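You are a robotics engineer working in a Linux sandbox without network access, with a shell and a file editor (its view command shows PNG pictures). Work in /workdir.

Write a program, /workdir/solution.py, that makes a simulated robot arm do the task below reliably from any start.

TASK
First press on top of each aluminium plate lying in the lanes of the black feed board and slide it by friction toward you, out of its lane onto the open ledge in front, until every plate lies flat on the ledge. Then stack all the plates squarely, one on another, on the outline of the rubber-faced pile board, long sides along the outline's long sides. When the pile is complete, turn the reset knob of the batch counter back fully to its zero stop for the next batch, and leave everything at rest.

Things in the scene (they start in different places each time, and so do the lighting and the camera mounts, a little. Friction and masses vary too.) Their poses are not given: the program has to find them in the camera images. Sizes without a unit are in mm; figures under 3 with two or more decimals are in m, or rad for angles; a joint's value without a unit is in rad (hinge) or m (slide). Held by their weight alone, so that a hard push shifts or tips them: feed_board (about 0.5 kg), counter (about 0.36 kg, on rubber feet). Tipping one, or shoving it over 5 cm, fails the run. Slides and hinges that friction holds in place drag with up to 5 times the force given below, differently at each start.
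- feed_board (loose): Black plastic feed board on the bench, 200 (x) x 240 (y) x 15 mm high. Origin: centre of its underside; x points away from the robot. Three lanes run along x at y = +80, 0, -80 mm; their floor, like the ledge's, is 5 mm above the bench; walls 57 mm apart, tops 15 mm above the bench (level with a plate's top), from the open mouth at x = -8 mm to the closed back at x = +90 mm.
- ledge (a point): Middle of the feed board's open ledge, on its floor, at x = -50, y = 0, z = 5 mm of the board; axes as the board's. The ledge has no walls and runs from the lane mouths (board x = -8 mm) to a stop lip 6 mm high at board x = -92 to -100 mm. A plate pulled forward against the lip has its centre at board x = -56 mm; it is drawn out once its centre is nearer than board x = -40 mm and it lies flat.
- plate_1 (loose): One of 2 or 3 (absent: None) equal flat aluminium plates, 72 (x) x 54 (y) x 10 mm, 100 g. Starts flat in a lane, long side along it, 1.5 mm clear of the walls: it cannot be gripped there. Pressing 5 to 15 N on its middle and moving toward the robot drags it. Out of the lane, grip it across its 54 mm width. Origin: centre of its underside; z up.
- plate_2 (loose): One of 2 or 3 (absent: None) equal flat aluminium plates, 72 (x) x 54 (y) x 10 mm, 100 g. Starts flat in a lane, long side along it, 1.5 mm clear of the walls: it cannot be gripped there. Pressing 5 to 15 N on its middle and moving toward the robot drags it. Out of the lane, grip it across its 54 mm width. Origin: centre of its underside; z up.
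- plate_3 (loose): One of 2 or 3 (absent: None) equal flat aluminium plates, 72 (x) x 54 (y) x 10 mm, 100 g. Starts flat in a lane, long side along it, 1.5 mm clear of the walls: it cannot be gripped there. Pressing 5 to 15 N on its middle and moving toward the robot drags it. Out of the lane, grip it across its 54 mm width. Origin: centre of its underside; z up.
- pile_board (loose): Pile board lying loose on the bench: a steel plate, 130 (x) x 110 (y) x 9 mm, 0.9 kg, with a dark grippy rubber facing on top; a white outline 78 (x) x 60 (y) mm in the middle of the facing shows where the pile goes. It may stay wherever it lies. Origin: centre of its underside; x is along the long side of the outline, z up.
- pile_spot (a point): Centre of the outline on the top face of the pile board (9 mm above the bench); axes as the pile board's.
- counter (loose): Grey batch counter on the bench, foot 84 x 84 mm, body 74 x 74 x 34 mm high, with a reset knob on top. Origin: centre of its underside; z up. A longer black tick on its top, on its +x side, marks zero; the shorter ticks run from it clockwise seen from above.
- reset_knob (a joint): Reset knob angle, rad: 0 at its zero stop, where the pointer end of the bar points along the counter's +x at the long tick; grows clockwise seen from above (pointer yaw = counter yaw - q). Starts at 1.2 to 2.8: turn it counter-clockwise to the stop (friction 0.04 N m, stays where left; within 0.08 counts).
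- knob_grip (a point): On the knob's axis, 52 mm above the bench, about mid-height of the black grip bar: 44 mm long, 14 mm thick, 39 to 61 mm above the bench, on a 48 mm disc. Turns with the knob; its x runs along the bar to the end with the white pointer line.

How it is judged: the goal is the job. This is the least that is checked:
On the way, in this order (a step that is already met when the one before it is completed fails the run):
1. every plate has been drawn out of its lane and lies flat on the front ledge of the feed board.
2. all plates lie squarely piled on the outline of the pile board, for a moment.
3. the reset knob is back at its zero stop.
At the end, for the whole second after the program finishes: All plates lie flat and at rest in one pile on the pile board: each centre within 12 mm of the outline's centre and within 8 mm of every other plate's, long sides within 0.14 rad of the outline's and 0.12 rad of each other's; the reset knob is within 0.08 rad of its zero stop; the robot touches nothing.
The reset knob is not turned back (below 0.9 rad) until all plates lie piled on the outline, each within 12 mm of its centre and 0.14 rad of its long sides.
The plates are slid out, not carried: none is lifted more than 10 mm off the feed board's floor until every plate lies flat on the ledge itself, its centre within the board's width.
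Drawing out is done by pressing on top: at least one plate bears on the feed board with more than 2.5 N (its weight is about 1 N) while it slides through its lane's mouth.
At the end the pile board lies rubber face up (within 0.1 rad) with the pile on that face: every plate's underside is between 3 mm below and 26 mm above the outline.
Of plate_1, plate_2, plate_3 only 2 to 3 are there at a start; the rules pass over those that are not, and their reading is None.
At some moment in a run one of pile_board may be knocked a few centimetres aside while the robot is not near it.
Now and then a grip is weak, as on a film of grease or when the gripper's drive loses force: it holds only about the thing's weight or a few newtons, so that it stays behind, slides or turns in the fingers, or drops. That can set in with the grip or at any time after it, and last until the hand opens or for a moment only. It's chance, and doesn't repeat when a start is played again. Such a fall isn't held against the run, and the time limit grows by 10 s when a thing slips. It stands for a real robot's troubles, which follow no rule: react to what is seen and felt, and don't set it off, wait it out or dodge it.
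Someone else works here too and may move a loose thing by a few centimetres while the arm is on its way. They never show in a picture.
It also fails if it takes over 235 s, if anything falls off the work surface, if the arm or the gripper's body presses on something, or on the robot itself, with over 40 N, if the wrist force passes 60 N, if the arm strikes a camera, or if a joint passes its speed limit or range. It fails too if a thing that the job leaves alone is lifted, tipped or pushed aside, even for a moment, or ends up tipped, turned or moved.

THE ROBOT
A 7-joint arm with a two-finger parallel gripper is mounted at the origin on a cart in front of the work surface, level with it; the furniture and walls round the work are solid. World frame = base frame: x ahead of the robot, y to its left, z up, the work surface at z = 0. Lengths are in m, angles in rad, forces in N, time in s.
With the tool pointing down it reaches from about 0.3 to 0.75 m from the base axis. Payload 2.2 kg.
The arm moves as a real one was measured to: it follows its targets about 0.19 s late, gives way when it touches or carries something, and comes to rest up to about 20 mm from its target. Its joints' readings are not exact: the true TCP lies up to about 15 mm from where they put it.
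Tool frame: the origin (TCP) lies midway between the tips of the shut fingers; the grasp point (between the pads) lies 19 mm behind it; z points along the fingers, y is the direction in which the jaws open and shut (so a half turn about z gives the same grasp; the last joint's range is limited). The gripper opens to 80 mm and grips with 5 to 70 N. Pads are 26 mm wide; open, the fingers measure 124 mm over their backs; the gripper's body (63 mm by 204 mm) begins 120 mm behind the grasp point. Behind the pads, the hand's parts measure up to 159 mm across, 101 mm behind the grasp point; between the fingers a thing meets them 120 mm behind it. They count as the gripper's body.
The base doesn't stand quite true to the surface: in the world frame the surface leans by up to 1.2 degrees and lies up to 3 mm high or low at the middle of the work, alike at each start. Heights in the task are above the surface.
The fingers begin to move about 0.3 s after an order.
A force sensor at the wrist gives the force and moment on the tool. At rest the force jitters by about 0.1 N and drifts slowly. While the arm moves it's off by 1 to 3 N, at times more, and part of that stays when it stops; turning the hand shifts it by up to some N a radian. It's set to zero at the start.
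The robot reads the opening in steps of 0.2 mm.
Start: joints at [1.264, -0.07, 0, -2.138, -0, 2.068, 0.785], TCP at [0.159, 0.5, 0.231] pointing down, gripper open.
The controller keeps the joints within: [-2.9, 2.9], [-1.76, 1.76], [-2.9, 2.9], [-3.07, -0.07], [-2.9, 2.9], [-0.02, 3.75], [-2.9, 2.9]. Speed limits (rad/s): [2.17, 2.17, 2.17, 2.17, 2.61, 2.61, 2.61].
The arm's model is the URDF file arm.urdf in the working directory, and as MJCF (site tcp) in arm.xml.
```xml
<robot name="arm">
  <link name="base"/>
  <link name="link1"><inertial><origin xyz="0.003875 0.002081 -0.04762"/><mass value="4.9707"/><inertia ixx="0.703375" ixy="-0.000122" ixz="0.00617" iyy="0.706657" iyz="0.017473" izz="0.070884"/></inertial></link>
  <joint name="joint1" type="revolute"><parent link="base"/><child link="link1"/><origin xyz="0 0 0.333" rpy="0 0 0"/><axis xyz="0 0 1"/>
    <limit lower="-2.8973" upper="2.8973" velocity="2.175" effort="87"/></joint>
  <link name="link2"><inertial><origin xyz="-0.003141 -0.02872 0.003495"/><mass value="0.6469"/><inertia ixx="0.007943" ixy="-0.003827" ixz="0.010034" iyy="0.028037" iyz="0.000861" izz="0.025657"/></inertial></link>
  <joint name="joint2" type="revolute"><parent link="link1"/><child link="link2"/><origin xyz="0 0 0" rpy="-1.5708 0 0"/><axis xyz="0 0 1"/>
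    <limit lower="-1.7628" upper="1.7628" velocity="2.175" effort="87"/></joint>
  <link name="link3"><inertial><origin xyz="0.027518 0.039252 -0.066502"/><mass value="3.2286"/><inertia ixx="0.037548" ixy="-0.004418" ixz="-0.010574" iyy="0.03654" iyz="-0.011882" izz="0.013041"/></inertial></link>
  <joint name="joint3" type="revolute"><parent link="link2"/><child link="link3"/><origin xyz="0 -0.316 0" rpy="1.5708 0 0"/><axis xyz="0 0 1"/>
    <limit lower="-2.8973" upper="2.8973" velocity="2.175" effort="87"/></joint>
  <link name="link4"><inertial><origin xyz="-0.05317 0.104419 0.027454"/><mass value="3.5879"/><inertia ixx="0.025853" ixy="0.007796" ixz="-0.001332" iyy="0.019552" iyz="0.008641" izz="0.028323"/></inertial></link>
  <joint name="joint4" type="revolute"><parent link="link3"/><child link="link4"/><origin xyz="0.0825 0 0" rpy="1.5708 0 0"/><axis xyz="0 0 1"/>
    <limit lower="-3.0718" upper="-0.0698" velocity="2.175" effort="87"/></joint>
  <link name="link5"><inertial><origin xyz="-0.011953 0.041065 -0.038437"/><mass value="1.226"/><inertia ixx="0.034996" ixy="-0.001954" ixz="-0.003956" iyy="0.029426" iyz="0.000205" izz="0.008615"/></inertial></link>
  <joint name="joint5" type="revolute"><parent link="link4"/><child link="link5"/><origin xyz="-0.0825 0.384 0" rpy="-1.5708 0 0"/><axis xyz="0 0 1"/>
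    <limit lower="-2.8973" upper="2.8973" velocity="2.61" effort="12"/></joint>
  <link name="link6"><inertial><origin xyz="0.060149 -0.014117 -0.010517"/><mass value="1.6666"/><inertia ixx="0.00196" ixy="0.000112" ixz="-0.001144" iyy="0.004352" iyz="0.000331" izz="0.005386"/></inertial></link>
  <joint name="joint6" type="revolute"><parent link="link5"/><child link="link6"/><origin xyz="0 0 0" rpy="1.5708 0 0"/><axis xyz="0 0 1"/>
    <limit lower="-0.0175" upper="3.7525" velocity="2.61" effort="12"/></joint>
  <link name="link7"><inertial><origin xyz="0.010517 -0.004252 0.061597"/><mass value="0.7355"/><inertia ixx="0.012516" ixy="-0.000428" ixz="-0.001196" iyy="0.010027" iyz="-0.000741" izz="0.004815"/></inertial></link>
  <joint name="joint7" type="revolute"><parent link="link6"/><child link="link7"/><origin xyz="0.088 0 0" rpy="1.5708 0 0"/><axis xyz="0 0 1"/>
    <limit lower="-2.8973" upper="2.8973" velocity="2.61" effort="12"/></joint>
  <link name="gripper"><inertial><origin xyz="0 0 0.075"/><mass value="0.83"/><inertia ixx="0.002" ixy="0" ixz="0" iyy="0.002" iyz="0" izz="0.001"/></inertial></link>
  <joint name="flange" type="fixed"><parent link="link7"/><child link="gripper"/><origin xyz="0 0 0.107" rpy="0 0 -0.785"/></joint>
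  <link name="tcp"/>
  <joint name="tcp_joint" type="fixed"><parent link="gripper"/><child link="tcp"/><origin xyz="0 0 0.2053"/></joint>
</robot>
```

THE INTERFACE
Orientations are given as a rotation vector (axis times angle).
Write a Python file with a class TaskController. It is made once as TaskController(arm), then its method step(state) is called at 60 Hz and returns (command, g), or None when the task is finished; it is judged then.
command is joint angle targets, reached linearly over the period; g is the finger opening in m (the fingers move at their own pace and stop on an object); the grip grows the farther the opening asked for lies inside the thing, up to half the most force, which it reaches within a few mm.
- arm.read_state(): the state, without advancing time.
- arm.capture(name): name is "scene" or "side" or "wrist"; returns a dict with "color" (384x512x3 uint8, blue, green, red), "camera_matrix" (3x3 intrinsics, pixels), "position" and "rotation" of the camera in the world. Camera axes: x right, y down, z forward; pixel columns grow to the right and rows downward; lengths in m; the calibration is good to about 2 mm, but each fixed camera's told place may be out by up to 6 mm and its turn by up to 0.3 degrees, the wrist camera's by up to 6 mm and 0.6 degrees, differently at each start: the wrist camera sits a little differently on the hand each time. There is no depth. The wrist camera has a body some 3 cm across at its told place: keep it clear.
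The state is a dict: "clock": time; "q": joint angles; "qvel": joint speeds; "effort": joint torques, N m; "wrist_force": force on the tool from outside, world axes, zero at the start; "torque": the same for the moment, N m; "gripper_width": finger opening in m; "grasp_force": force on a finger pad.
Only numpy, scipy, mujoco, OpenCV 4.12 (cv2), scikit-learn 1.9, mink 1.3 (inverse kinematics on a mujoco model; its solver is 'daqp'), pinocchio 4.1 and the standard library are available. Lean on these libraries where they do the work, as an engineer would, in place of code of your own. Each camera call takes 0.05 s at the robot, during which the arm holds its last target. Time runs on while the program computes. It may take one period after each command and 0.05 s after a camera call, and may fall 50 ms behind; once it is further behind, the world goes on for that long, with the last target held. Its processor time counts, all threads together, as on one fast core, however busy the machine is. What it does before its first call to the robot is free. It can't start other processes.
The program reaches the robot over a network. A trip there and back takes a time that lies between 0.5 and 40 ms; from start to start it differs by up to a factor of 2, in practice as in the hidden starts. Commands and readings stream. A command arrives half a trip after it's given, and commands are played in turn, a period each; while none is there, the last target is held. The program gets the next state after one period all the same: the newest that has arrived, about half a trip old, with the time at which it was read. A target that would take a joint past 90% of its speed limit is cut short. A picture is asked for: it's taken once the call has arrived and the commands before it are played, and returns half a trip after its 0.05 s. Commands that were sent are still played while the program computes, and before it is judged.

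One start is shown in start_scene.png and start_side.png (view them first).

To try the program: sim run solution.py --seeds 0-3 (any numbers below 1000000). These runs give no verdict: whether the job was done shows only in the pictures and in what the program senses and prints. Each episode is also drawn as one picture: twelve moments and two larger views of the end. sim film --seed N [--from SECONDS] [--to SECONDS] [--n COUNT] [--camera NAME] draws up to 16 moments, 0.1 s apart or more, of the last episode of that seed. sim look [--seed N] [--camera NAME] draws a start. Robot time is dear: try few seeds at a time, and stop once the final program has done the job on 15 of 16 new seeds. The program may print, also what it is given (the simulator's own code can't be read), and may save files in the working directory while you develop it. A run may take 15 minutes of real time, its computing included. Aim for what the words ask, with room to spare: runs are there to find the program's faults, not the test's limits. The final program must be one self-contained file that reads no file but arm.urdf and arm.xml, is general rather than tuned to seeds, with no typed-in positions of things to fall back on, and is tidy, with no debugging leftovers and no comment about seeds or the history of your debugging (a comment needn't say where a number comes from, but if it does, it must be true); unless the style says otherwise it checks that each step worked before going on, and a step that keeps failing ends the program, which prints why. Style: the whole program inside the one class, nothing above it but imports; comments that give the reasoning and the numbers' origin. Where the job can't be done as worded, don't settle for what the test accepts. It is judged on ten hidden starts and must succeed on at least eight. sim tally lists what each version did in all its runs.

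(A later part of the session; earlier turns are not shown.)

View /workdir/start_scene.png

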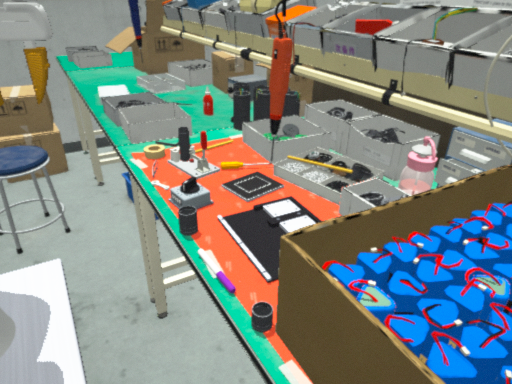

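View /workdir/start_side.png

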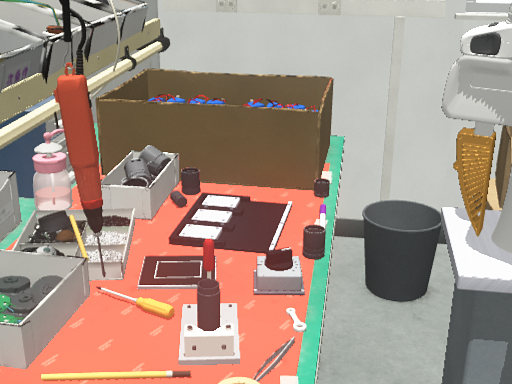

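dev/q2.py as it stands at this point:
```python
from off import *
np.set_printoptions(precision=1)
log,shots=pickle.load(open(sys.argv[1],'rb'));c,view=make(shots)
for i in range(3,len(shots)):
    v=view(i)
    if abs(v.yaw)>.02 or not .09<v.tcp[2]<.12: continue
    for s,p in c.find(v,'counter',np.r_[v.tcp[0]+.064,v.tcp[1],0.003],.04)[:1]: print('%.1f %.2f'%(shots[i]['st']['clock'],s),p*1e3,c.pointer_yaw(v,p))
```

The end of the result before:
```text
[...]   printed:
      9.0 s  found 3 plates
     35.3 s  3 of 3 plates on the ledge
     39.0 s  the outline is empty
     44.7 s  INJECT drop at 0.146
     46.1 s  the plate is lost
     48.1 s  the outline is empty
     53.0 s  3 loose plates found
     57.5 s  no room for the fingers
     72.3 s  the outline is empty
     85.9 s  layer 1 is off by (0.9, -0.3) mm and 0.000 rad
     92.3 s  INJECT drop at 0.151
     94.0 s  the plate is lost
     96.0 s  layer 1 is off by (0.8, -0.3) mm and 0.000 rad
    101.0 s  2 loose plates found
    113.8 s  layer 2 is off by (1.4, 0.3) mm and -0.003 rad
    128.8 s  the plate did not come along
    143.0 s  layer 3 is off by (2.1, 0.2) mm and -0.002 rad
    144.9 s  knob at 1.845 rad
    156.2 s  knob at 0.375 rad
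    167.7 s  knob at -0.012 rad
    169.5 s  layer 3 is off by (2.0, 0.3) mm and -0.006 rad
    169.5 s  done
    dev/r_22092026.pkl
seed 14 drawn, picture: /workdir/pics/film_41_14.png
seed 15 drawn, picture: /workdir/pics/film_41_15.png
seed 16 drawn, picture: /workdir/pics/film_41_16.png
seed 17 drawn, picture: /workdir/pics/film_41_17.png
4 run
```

```bash
cd /workdir; sed -i 's/v.tcp\[1\],0.003\]/v.tcp[1],0.003,0]/' dev/q2.py; for f in dev/r_220{89688,69799,92026}.pkl dev/r_21{168801,148449,177112,160333}.pkl; do python dev/q2.py $f; python - $f <<'E'
import pickle,sys,numpy as np
log,_=pickle.load(open(sys.argv[1],'rb'))
m=np.array([l[0]['torque'][2] for l in log if l[4]>18]);print('  Mz median %.2f min %.2f'%(np.median(m),m.min()))
E
done; sed -n 1,420p solution.py
```

```text
124.3 0.68 [ 640.7  240.6    3.  -270.5] 3.420427983361625
135.8 0.73 [ 640.8  241.8    3.  -270.5] 4.533790396351698
148.2 0.69 [ 640.6  242.4    3.  -226.9] 6.059977295115515
  Mz median -0.04 min -0.47
96.7 0.74 [655.1 254.7   3.  -69.8] 4.077864746557219
107.2 0.66 [655.  254.6   3.  -61.1] 4.5326693691990565
118.4 0.71 [654.7 255.7   3.  -52.4] 6.1175136672464685
128.5 0.71 [654.8 257.    3.  -17.5] -0.012678863937845168
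  Mz median -0.16 min -0.53
145.0 0.65 [450.8 234.3   3.  192. ] 4.639311623486831
156.3 0.72 [450.7 235.6   3.  200.7] 6.109897518074318
167.8 0.72 [450.8 237.2   3.  253.1] 0.256472065904639
  Mz median -0.02 min -0.32
90.6 0.76 [653.5 225.3   3.  209.4] 4.943239900944635
101.2 0.76 [653.6 225.3   3.  209.4] 6.158049060747195
112.3 0.75 [654.1 226.    3.  253.1] 0.25657023197522977
  Mz median -0.10 min -0.51
72.4 0.65 [479.8 245.    3.   43.6] 4.95162572742486
83.1 0.64 [478.9 246.4   3.   52.4] 6.166423251716358
93.9 0.60 [478.8 248.6   3.   87.3] 0.07939544977315577
  Mz median 0.07 min -0.31
92.5 0.64 [471.6 267.6   3.   26.2] 3.647658006729731
103.6 0.60 [470.9 269.3   3.   52.4] 4.586705037299924
114.8 0.68 [470.7 271.4   3.   52.4] 6.1718149949216015
125.7 0.67 [470.8 273.3   3.   96. ] 0.1009198951735058
  Mz median -0.20 min -0.50
72.3 0.75 [ 634.5  234.6    3.  -183.3] 4.262112370611796
83.1 0.72 [ 635.   234.4    3.  -183.3] 4.586796827744084
95.6 0.70 [ 634.9  234.2    3.  -130.9] 6.158714496424066
  Mz median -0.09 min -0.56
from collections import deque
from types import SimpleNamespace

import cv2
import mink
import mujoco
import numpy as np
from scipy.ndimage import map_coordinates
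from scipy.optimize import least_squares
from scipy.spatial.transform import Rotation


class TaskController:
    """Draws the plates out of their lanes, piles them, and resets the counter.

    The job is a generator that yields once per control period. Every thing is
    measured with the wrist camera from a few centimetres away just before it is
    touched, so the errors of the joint readings cancel and a thing that was
    moved is found again. A pose is (x, y, z, yaw) of a thing's origin.
    """

    DT = 1 / 60

    # The arm behaves as a spring and damper on each joint plus one at the flange,
    # with dry friction. Fitted to its logged targets, angles and torques.
    JOINT_K = np.diag([40.0, 30, 50, 25, 35, 25, 10])
    JOINT_D = np.diag([4.0, 6, 5, 5, 3, 2, 1])
    FLANGE_K = np.diag([400.0] * 3 + [15.0] * 3)
    FLANGE_D = np.diag([37.0] * 3 + [2.0] * 3)
    FRICTION = np.array([0.85, 0.95, 0.6, 0.8, 0.2, 0.62, 0.5])  # N m, kept under the fit so that it can't hunt
    SAG = np.array([-0.45, -1.55, 0.1, 1.1, 0.0, -0.03, 0.0])  # N m that its gravity compensation lacks
    DELAY = 8  # periods from a command to the reading that shows it

    # From the task's description.
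    THICK = 0.010
    PLATE_LENGTH = 0.072
    PLATE_WIDTH = 0.054
    FEED_FLOOR = 0.005
    PILE_TOP = 0.009
    COUNTER_TOP = 0.034
    BAR_TOP = 0.061
    WIDE_OPEN = 0.080
    # Board x at which a drawn plate is left: 5 mm short of the lip, so that the
    # board isn't shoved, and with its tail 7 mm clear of the lane's mouth.
    LEDGE_X = -0.051
    PRESS = 9.0  # N, near the middle of the 5 to 15 N that drags a plate

    # Measured in wrist pictures: the four dark dots on a plate's top.
    DOTS = np.array([[x, y, 0.010] for x in (-0.028, 0.028) for y in (-0.019, 0.019)])

    # TCP places from which the wrist camera covers the bench in reach, above all that stands on it.
    STATIONS = [(0.45, 0.22, 0.26), (0.55, 0.22, 0.26), (0.53, 0.0, 0.24)]
    CLEAR = 0.080  # travelling height of the fingertips: 19 mm over the knob, the tallest thing crossed
    # Hand yaws used at the knob. Beyond them the hand's 204 mm body sweeps toward
    # the power driver that hangs over the far left of the bench.
    KNOB_YAWS = (-0.40, 1.40)
    TRIES = 4

    def __init__(self, arm):
        self.arm = arm
        self.model = mujoco.MjModel.from_xml_path("arm.xml")
        self.data = mujoco.MjData(self.model)
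        self.ik = mink.Configuration(self.model)
        self.tcp_task = mink.FrameTask("tcp", "site", 1.0, 0.3)
        self.elbow_task = mink.PostureTask(self.model, cost=[0, 0, 0.05, 0, 0, 0, 0])  # settles the spare joint
        self.elbow_task.set_target(np.zeros(7))
        self.shapes = self.make_shapes()
        self.job = None
        self.opening = self.WIDE_OPEN
        self.span = self.PLATE_WIDTH  # the size of the plate between the fingers
        self.push = 0.0  # N downward; while it is set, the height is left to the contact
        self.yielding = False  # while set, the arm gives way sideways
        self.slip = np.zeros(7)
        self.trim = np.zeros(7)
        self.forces = deque(maxlen=4)
        self.twists = deque(maxlen=4)
        self.camera_shift = np.zeros(3)
        self.feed = self.pile = self.counter = None
        self.plates = []  # those that are not on the pile
        self.count = 0

    def step(self, state):
        self.state = state
        self.forces.append(state["wrist_force"][2])
        self.twists.append(state["torque"][2])
        if self.job is None:
            self.ik.update(state["q"])
            self.goal, rot = self.tcp_pose(state["q"])
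            self.yaw = np.arctan2(rot[1, 0], rot[0, 0])
            self.plan = deque([self.ik.q] * (self.DELAY + 1), self.DELAY + 1)
            self.job = self.run()
        try:
            next(self.job)
        except StopIteration:
            return None
        return self.servo(), self.opening

    def report(self, text):
        print(f"{self.state['clock']:5.1f} s  {text}")

    # ------------------------------------------------------------------ the job

    def run(self):
        try:
            self.calibrate_camera()
            yield from self.survey()
            yield from self.draw_plates()
            yield from self.pile_plates()
            yield from self.reset_knob()
            yield from self.pile_plates()  # the pile board may have been knocked meanwhile
            self.report("done")
        except RuntimeError as reason:
            self.report(f"stopped: {reason}")
            self.push, self.yielding = 0.0, False
        yield from self.rise()
        yield from self.wait(0.5)

    def survey(self):
        """Finds the two boards and the counter, each in the picture that shows it best."""
        seen = {"feed board": [], "empty pile board": [], "counter": []}
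        for station in self.STATIONS:
            yield from self.move(station, 0.0)
            view = yield from self.look()
            for name, poses in seen.items():
                poses += self.find(view, name, np.r_[station[:2], 0.0, 0.0], 0.28)
        for name, poses in seen.items():
            if not poses:
                raise RuntimeError(f"no {name} in sight")
        self.feed, self.pile, self.counter = (max(poses, key=lambda p: p[0])[1] for poses in seen.values())
        self.plates = self.plates_on_feed(view)
        self.count = len(self.plates)
        if self.count not in (2, 3):
            raise RuntimeError(f"{self.count} plates seen on the feed board, not 2 or 3")
        self.report(f"found {self.count} plates")

    def draw_plates(self):
        """Drags plates out until one picture shows them all on the ledge."""
        for _ in range(self.TRIES):
            for plate in self.plates:
                if not self.is_drawn(plate) and not (yield from self.slide(plate)):
                    break
            self.opening = self.WIDE_OPEN
            self.plates = yield from self.inspect_feed()
            self.count = max(self.count, len(self.plates))
            drawn = sum(self.is_drawn(plate) for plate in self.plates)
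            self.report(f"{drawn} of {self.count} plates on the ledge")
            if drawn == self.count:
                return
        raise RuntimeError("the plates won't all come out onto the ledge")

    def inspect_feed(self):
        """Measures the feed board from high enough to see all of it and returns the plates on it."""
        self.feed, view = yield from self.locate("feed board", self.feed, 0.21, 0.055)
        return self.plates_on_feed(view)

    def is_drawn(self, plate):
        # At board x = -44 mm its tail is level with the lane's mouth; well past -56 mm it would ride on the lip.
        return -0.060 < self.relative(self.feed, plate)[0] < -0.045

    def slide(self, plate, board_y=None):
        """Presses on a plate's middle with the shut fingers and drags it onto the ledge, straight or to board_y.

        The way comes from the picture that showed plate and board together, so it is
        right wherever the fingers land. False if the plate is no longer where that showed it.
        """
        x, y = self.relative(self.feed, plate)[:2]
        way = self.spin(self.feed[3]) @ [self.LEDGE_X - x, 0 if board_y is None else board_y - y, 0]
        # The hand's long body lies along the lanes, clear of the carton beside the board.
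        yaw = self.feed[3] + np.pi / 2
        self.opening = 0.0
        view = yield from self.look_at(plate, yaw)
        before, plate = plate, self.nearest_plate(view, plate)
        if plate is None or np.hypot(*(plate - before)[:2]) > 0.012:
            return False
        yield from self.move(self.place(plate, 0, 0, self.THICK + 0.012), yaw)
        zero = yield from self.touch_down(0.022)
        if zero is None:
            return False
        yield from self.pressing(self.wait(0.6), zero, self.PRESS)
        yield from self.pressing(self.move(self.goal + way, speed=0.06), zero, self.PRESS)
        yield from self.pressing(self.wait(0.4), zero, self.PRESS)
        yield from self.release_press()
        yield from self.rise()
        return True

    def pile_plates(self):
        """Acts on what the pile looks like, so drops, slips and knocks need no cases of their own."""
        for _ in range(2 * self.count + self.TRIES):
            top, layers, square = yield from self.inspect_pile()
            if not square:
                if (yield from self.pick(top)):
                    # Plates under it may be askew too: then it is put aside, to see them.
                    yield from (self.put_on_pile(0) if len(self.plates) == self.count - 1 else self.park())
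                continue
            if layers >= self.count:
                return
            if layers + len(self.plates) != self.count:
                yield from self.search_plates()
            if self.plates:
                # Leftmost first: no plate is carried over another, and one finger always has free room.
                self.plates.sort(key=lambda plate: self.relative(self.feed, plate)[1])
                if (yield from self.fetch(self.plates.pop())):
                    yield from self.put_on_pile(layers)
        raise RuntimeError("the pile won't come out complete and square")

    def inspect_pile(self):
        """Returns the topmost plate that overlaps the outline, its layer, and whether the pile is square."""
        self.opening = self.WIDE_OPEN
        self.pile, view = yield from self.locate("pile board", self.pile, 0.10, 0.04)
        plates = self.find_plates(view, self.place(self.pile, 0, 0, self.PILE_TOP + self.THICK), 0.075)
        plates = [plate for plate in plates if np.all(np.abs(self.relative(self.pile, plate)[:2]) < [0.075, 0.06])]
        if not plates:
            self.report("the outline is empty")
            return None, 0, True
        top = max(plates, key=lambda plate: plate[2])
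        x, y, z, yaw = self.relative(self.pile, top)
        layers = max(1, round((z - self.PILE_TOP) / self.THICK) + 1)
        # Under half of what any two plates may differ by (8 mm, 0.12 rad).
        square = np.hypot(x, y) < 0.0038 and abs(self.fold(yaw)) < 0.055 and not self.sticks_out(view, top)
        self.report(f"layer {layers} is off by ({x * 1e3:.1f}, {y * 1e3:.1f}) mm and {self.fold(yaw):.3f} rad"
                    + ("" if square else ": the pile is not square"))
        return top, layers, square

    def search_plates(self):
        """Looks over the carrying route for all plates that are not on the pile."""
        self.opening = self.WIDE_OPEN
        self.plates = []
        ledge = self.place(self.feed, self.LEDGE_X, 0, 0)
        for spot in (self.pile[:3], (self.pile[:3] + ledge) / 2, ledge):
            view = yield from self.look_at(spot, 0.0, 0.17)
            for plate in self.find_plates(view, spot + [0, 0, self.FEED_FLOOR], 0.16):
                if all(np.hypot(*(plate - other)[:2]) > 0.025 for other in [self.pile, *self.plates]):
                    self.plates.append(plate)
        self.report(f"{len(self.plates)} loose plates found")

    def fetch(self, plate):
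        """Picks up a loose plate, first sliding it to where the fingers and the hand have room."""
        for _ in range(self.TRIES):
            x, y, z, _ = self.relative(self.feed, plate)
            in_lane = -0.04 < x < 0.1 and abs(y) < 0.1 and z < 0.011  # one that was dropped
            # In front of the right-hand lane the hand's body would come within a few mm of the carton.
            if not in_lane and y > -0.06:
                return (yield from self.pick(plate))
            self.opening = self.WIDE_OPEN
            plate = min((yield from self.inspect_feed()), key=lambda p: np.hypot(*(p - plate)[:2]), default=None)
            if plate is None:
                break
            y = self.relative(self.feed, plate)[1] if in_lane else -0.04
            if (yield from self.slide(plate, y)):
                plate = np.r_[self.place(self.feed, self.LEDGE_X, y, self.FEED_FLOOR), plate[3]]
        return False

    def pick(self, plate):
        """Grips a plate across its width and lifts it. False if it is no longer there, or had to be moved first."""
        by_ends = False
        for attempt in range(self.TRIES + 2):
            self.span = self.PLATE_LENGTH if by_ends else self.PLATE_WIDTH
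            self.opening = self.grip_opening()
            view = yield from self.look_at(plate, self.fold(plate[3] + self.held_turn()))
            plate = self.nearest_plate(view, plate)
            if plate is None:
                return False
            yaw = self.yaw + self.fold(plate[3] + self.held_turn() - self.yaw)
            yield from self.move(self.place(plate, 0, 0, self.THICK + 0.008), yaw)
            # The tips stop 3 mm above the plate's underside, so they can't pinch one below it.
            if (yield from self.touch_down(0.015)) is not None:
                yield from self.move(self.goal + [0, 0, 0.001])
            blocked = self.goal[2] > plate[2] + 0.007
            if not blocked:
                yield from self.set_fingers(self.span - 0.014)
                if self.state["grasp_force"] > 15:  # a sound grip reads 35 N
                    yield from self.rise()
                    if self.is_holding():
                        if by_ends:
                            yield from self.park()
                        return not by_ends
                yield from self.set_fingers(self.grip_opening())
            self.report("no room for the fingers" if blocked else "the plate did not come along")
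            # A dropped plate whose side lies against something, or on it, usually has its ends free.
            if blocked or attempt % 2:
                by_ends = not by_ends
        raise RuntimeError("a plate can't be gripped")

    def grip_opening(self):
        # 5 mm of play on each side; any wider and the fingers' backs overhang the pile board.
        return min(self.span + 0.010, self.WIDE_OPEN)

    def is_holding(self):
        # The pads give, so a held plate reads up to 5 mm narrow; empty fingers close to 14 mm under its size.
        return abs(self.state["gripper_width"] - self.span) < 0.009 and self.state["grasp_force"] > 0.3

    def put_on_pile(self, layers):
        """Carries the held plate to the pile and lays it on top of so many layers."""
        if self.relative(self.feed, np.r_[self.goal, 0])[1] < 0.06:
            # Along the ledge first: if it drops there it lands flat, not across the lanes' walls.
            yield from self.move(self.place(self.feed, self.LEDGE_X, 0.10, self.CLEAR))
        if self.is_holding():
            yield from self.travel(self.place(self.pile, -0.01, 0, self.CLEAR), self.pile[3])
        # The way down drifts by a mm or two, which the second picture takes out.
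        for _ in range(2):
            view = yield from self.look()
            if not self.is_holding():
                break
            pile, agreement = self.fit_edges(view, "pile board", self.pile)
            if agreement < 0.6 or np.hypot(*(pile - self.pile)[:2]) > 0.004 or abs(pile[3] - self.pile[3]) > 0.03:
                # A knock shifts the plates on the board, and the held one hides them.
                self.report("the pile board has moved")
                yield from self.park()
                return
            self.pile = pile
            yield from self.hover(view, np.r_[self.place(pile, 0, 0, self.PILE_TOP + layers * self.THICK), pile[3]])
        yield from self.set_down()

    def park(self):
        """Lays the held plate on the ledge, in front of the left lane or else the middle one."""
        # A knocked pile board may have shoved the feed board.
        self.feed, _ = yield from self.locate("feed board", self.feed, 0.13, 0.01)
        left_taken = any(self.relative(self.feed, plate)[1] > 0.03 for plate in self.plates)
        # The jaws open along the ledge, clear of lip and walls, so a plate held by its ends is laid crosswise.
        spot = np.r_[self.place(self.feed, self.LEDGE_X, 0.0 if left_taken else 0.08, self.FEED_FLOOR),
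                     self.feed[3] + self.held_turn()]
        view = yield from self.look_at(spot, self.feed[3], self.CLEAR, 0.0)
        yield from self.hover(view, spot)
        if (yield from self.set_down()):
            self.plates.append(spot)

    def held_turn(self):
        return np.pi / 2 if self.span == self.PLATE_LENGTH else 0.0

    def hover(self, view, spot):
        """Brings the held plate 14 mm over a pose, allowing for how the picture shows it in the fingers."""
        if not self.is_holding():
            return
        hand = np.r_[view.tcp, view.yaw]
        held = [plate for plate in self.find_plates(view, view.tcp, 0.035) if plate[2] > hand[2] - 0.015]
        x, y, z, turn = self.relative(hand, held[0]) if held else (0.0, 0.0, -0.003, self.held_turn())
        yaw = self.fold(spot[3] - turn)
        yield from self.move(self.place(np.r_[spot[:3], yaw], -x, -y, 0.014 - z), yaw)

    def set_down(self):
        """Lowers the held plate until it is felt to land, and lets go; False if it was lost."""
        landed = self.is_holding() and (yield from self.touch_down(0.028)) is not None
        if not landed:
            self.report("the plate is lost")
        yield from self.set_fingers(self.grip_opening())
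        yield from self.rise()
        return landed

    def reset_knob(self):
        """Turns the knob, a stroke at a time, until the pointer is seen at the long tick."""
        for _ in range(self.TRIES + 3):
            self.opening = 0.064  # the tips pass the bar's corners by 9 mm and land on the counter's top
            angle = yield from self.read_knob()
            self.report(f"knob at {angle:.3f} rad")
            if angle < 0.035:  # the picture is good to about 0.015 rad
                return
            yield from self.turn_knob(angle)
        raise RuntimeError("the knob won't go to its zero stop")

    def read_knob(self):
        """Measures the counter from straight above, where the bar's height shifts nothing, and returns the knob's angle."""
        self.counter[2] = self.pile[2]  # the bench's height, as last measured close by
        self.counter, view = yield from self.locate("counter", self.counter, 0.10, 0.064, 0.0)
        return (self.counter[3] - self.pointer_yaw(view, self.counter) + 1) % (2 * np.pi) - 1

    def turn_knob(self, angle):
        """One counter-clockwise stroke, to the stop or to the end of the hand's range."""
        # Gripping the bar across or end to end gives a hand yaw every quarter turn.
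        low, high = self.KNOB_YAWS
        start = low + (self.counter[3] - angle - low) % (np.pi / 2)
        stop = start + angle
        yield from self.move(self.place(self.counter, 0, 0, self.BAR_TOP + 0.012), start)
        yield from self.move(self.place(self.counter, 0, 0, self.COUNTER_TOP + 0.014))
        zero = yield from self.touch_down(0.026)
        if zero is None or self.goal[2] > self.counter[2] + self.COUNTER_TOP + 0.012:
            return
        yield from self.move(self.goal + [0, 0, 0.011])  # 6 mm over the disc
        yield from self.wait(0.3)
        twist_zero = np.mean(self.twists)
        self.yielding = True  # the knob's axis now guides the hand
        yield from self.set_fingers(0.0)
        # The knob may drag with 0.2 N m, but the counter was measured to spin on
        # its feet at 0.022 N m per newton of load: it has to be held down.
        hold = 22.0
        yield from self.pressing(self.wait(1.1), zero, hold)
        if stop - 0.15 > start:
            yield from self.pressing(self.move(self.goal, min(stop - 0.15, high), turn=0.8), zero, hold)
        # It may go 0.2 rad past the seen zero, for play in the grip and creep of the feet.
        yield from self.pressing(self.turn_to_stop(min(stop + 0.2, high), twist_zero), zero, hold)
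        yield from self.release_press()
        yield from self.set_fingers(0.064)
        self.yielding = False

    def turn_to_stop(self, last_yaw, twist_zero):
        """Creeps on until the moment on the hand is more than the knob's friction can be."""
        while self.yaw < last_yaw and twist_zero - np.mean(self.twists) < 0.3:
            self.yaw += 0.15 * self.DT
            yield
        yield from self.wait(0.15)

    # ------------------------------------------------------------------- motion

    def tcp_pose(self, q):
        self.data.qpos[:] = q
        mujoco.mj_kinematics(self.model, self.data)
        return self.data.site_xpos[0].copy(), self.data.site_xmat[0].reshape(3, 3).copy()

    def servo(self):
        """Joint targets that hold the downward-pointing TCP at self.goal and self.yaw.

        The arm is soft (under 1 N/mm), so each torque it needs is asked for by
        offsetting the targets through its known stiffness.
        """
        down = mink.SO3.from_rpy_radians(np.pi, 0.0, self.yaw)
        self.tcp_task.set_target(mink.SE3.from_rotation_and_translation(down, self.goal))
        for _ in range(2):
            velocity = mink.solve_ik(self.ik, [self.tcp_task, self.elbow_task], 1.0, "daqp", 1e-6)
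            self.ik.integrate_inplace(velocity, 1.0)
        q = self.ik.q
        advance = q - self.plan[-1]
```

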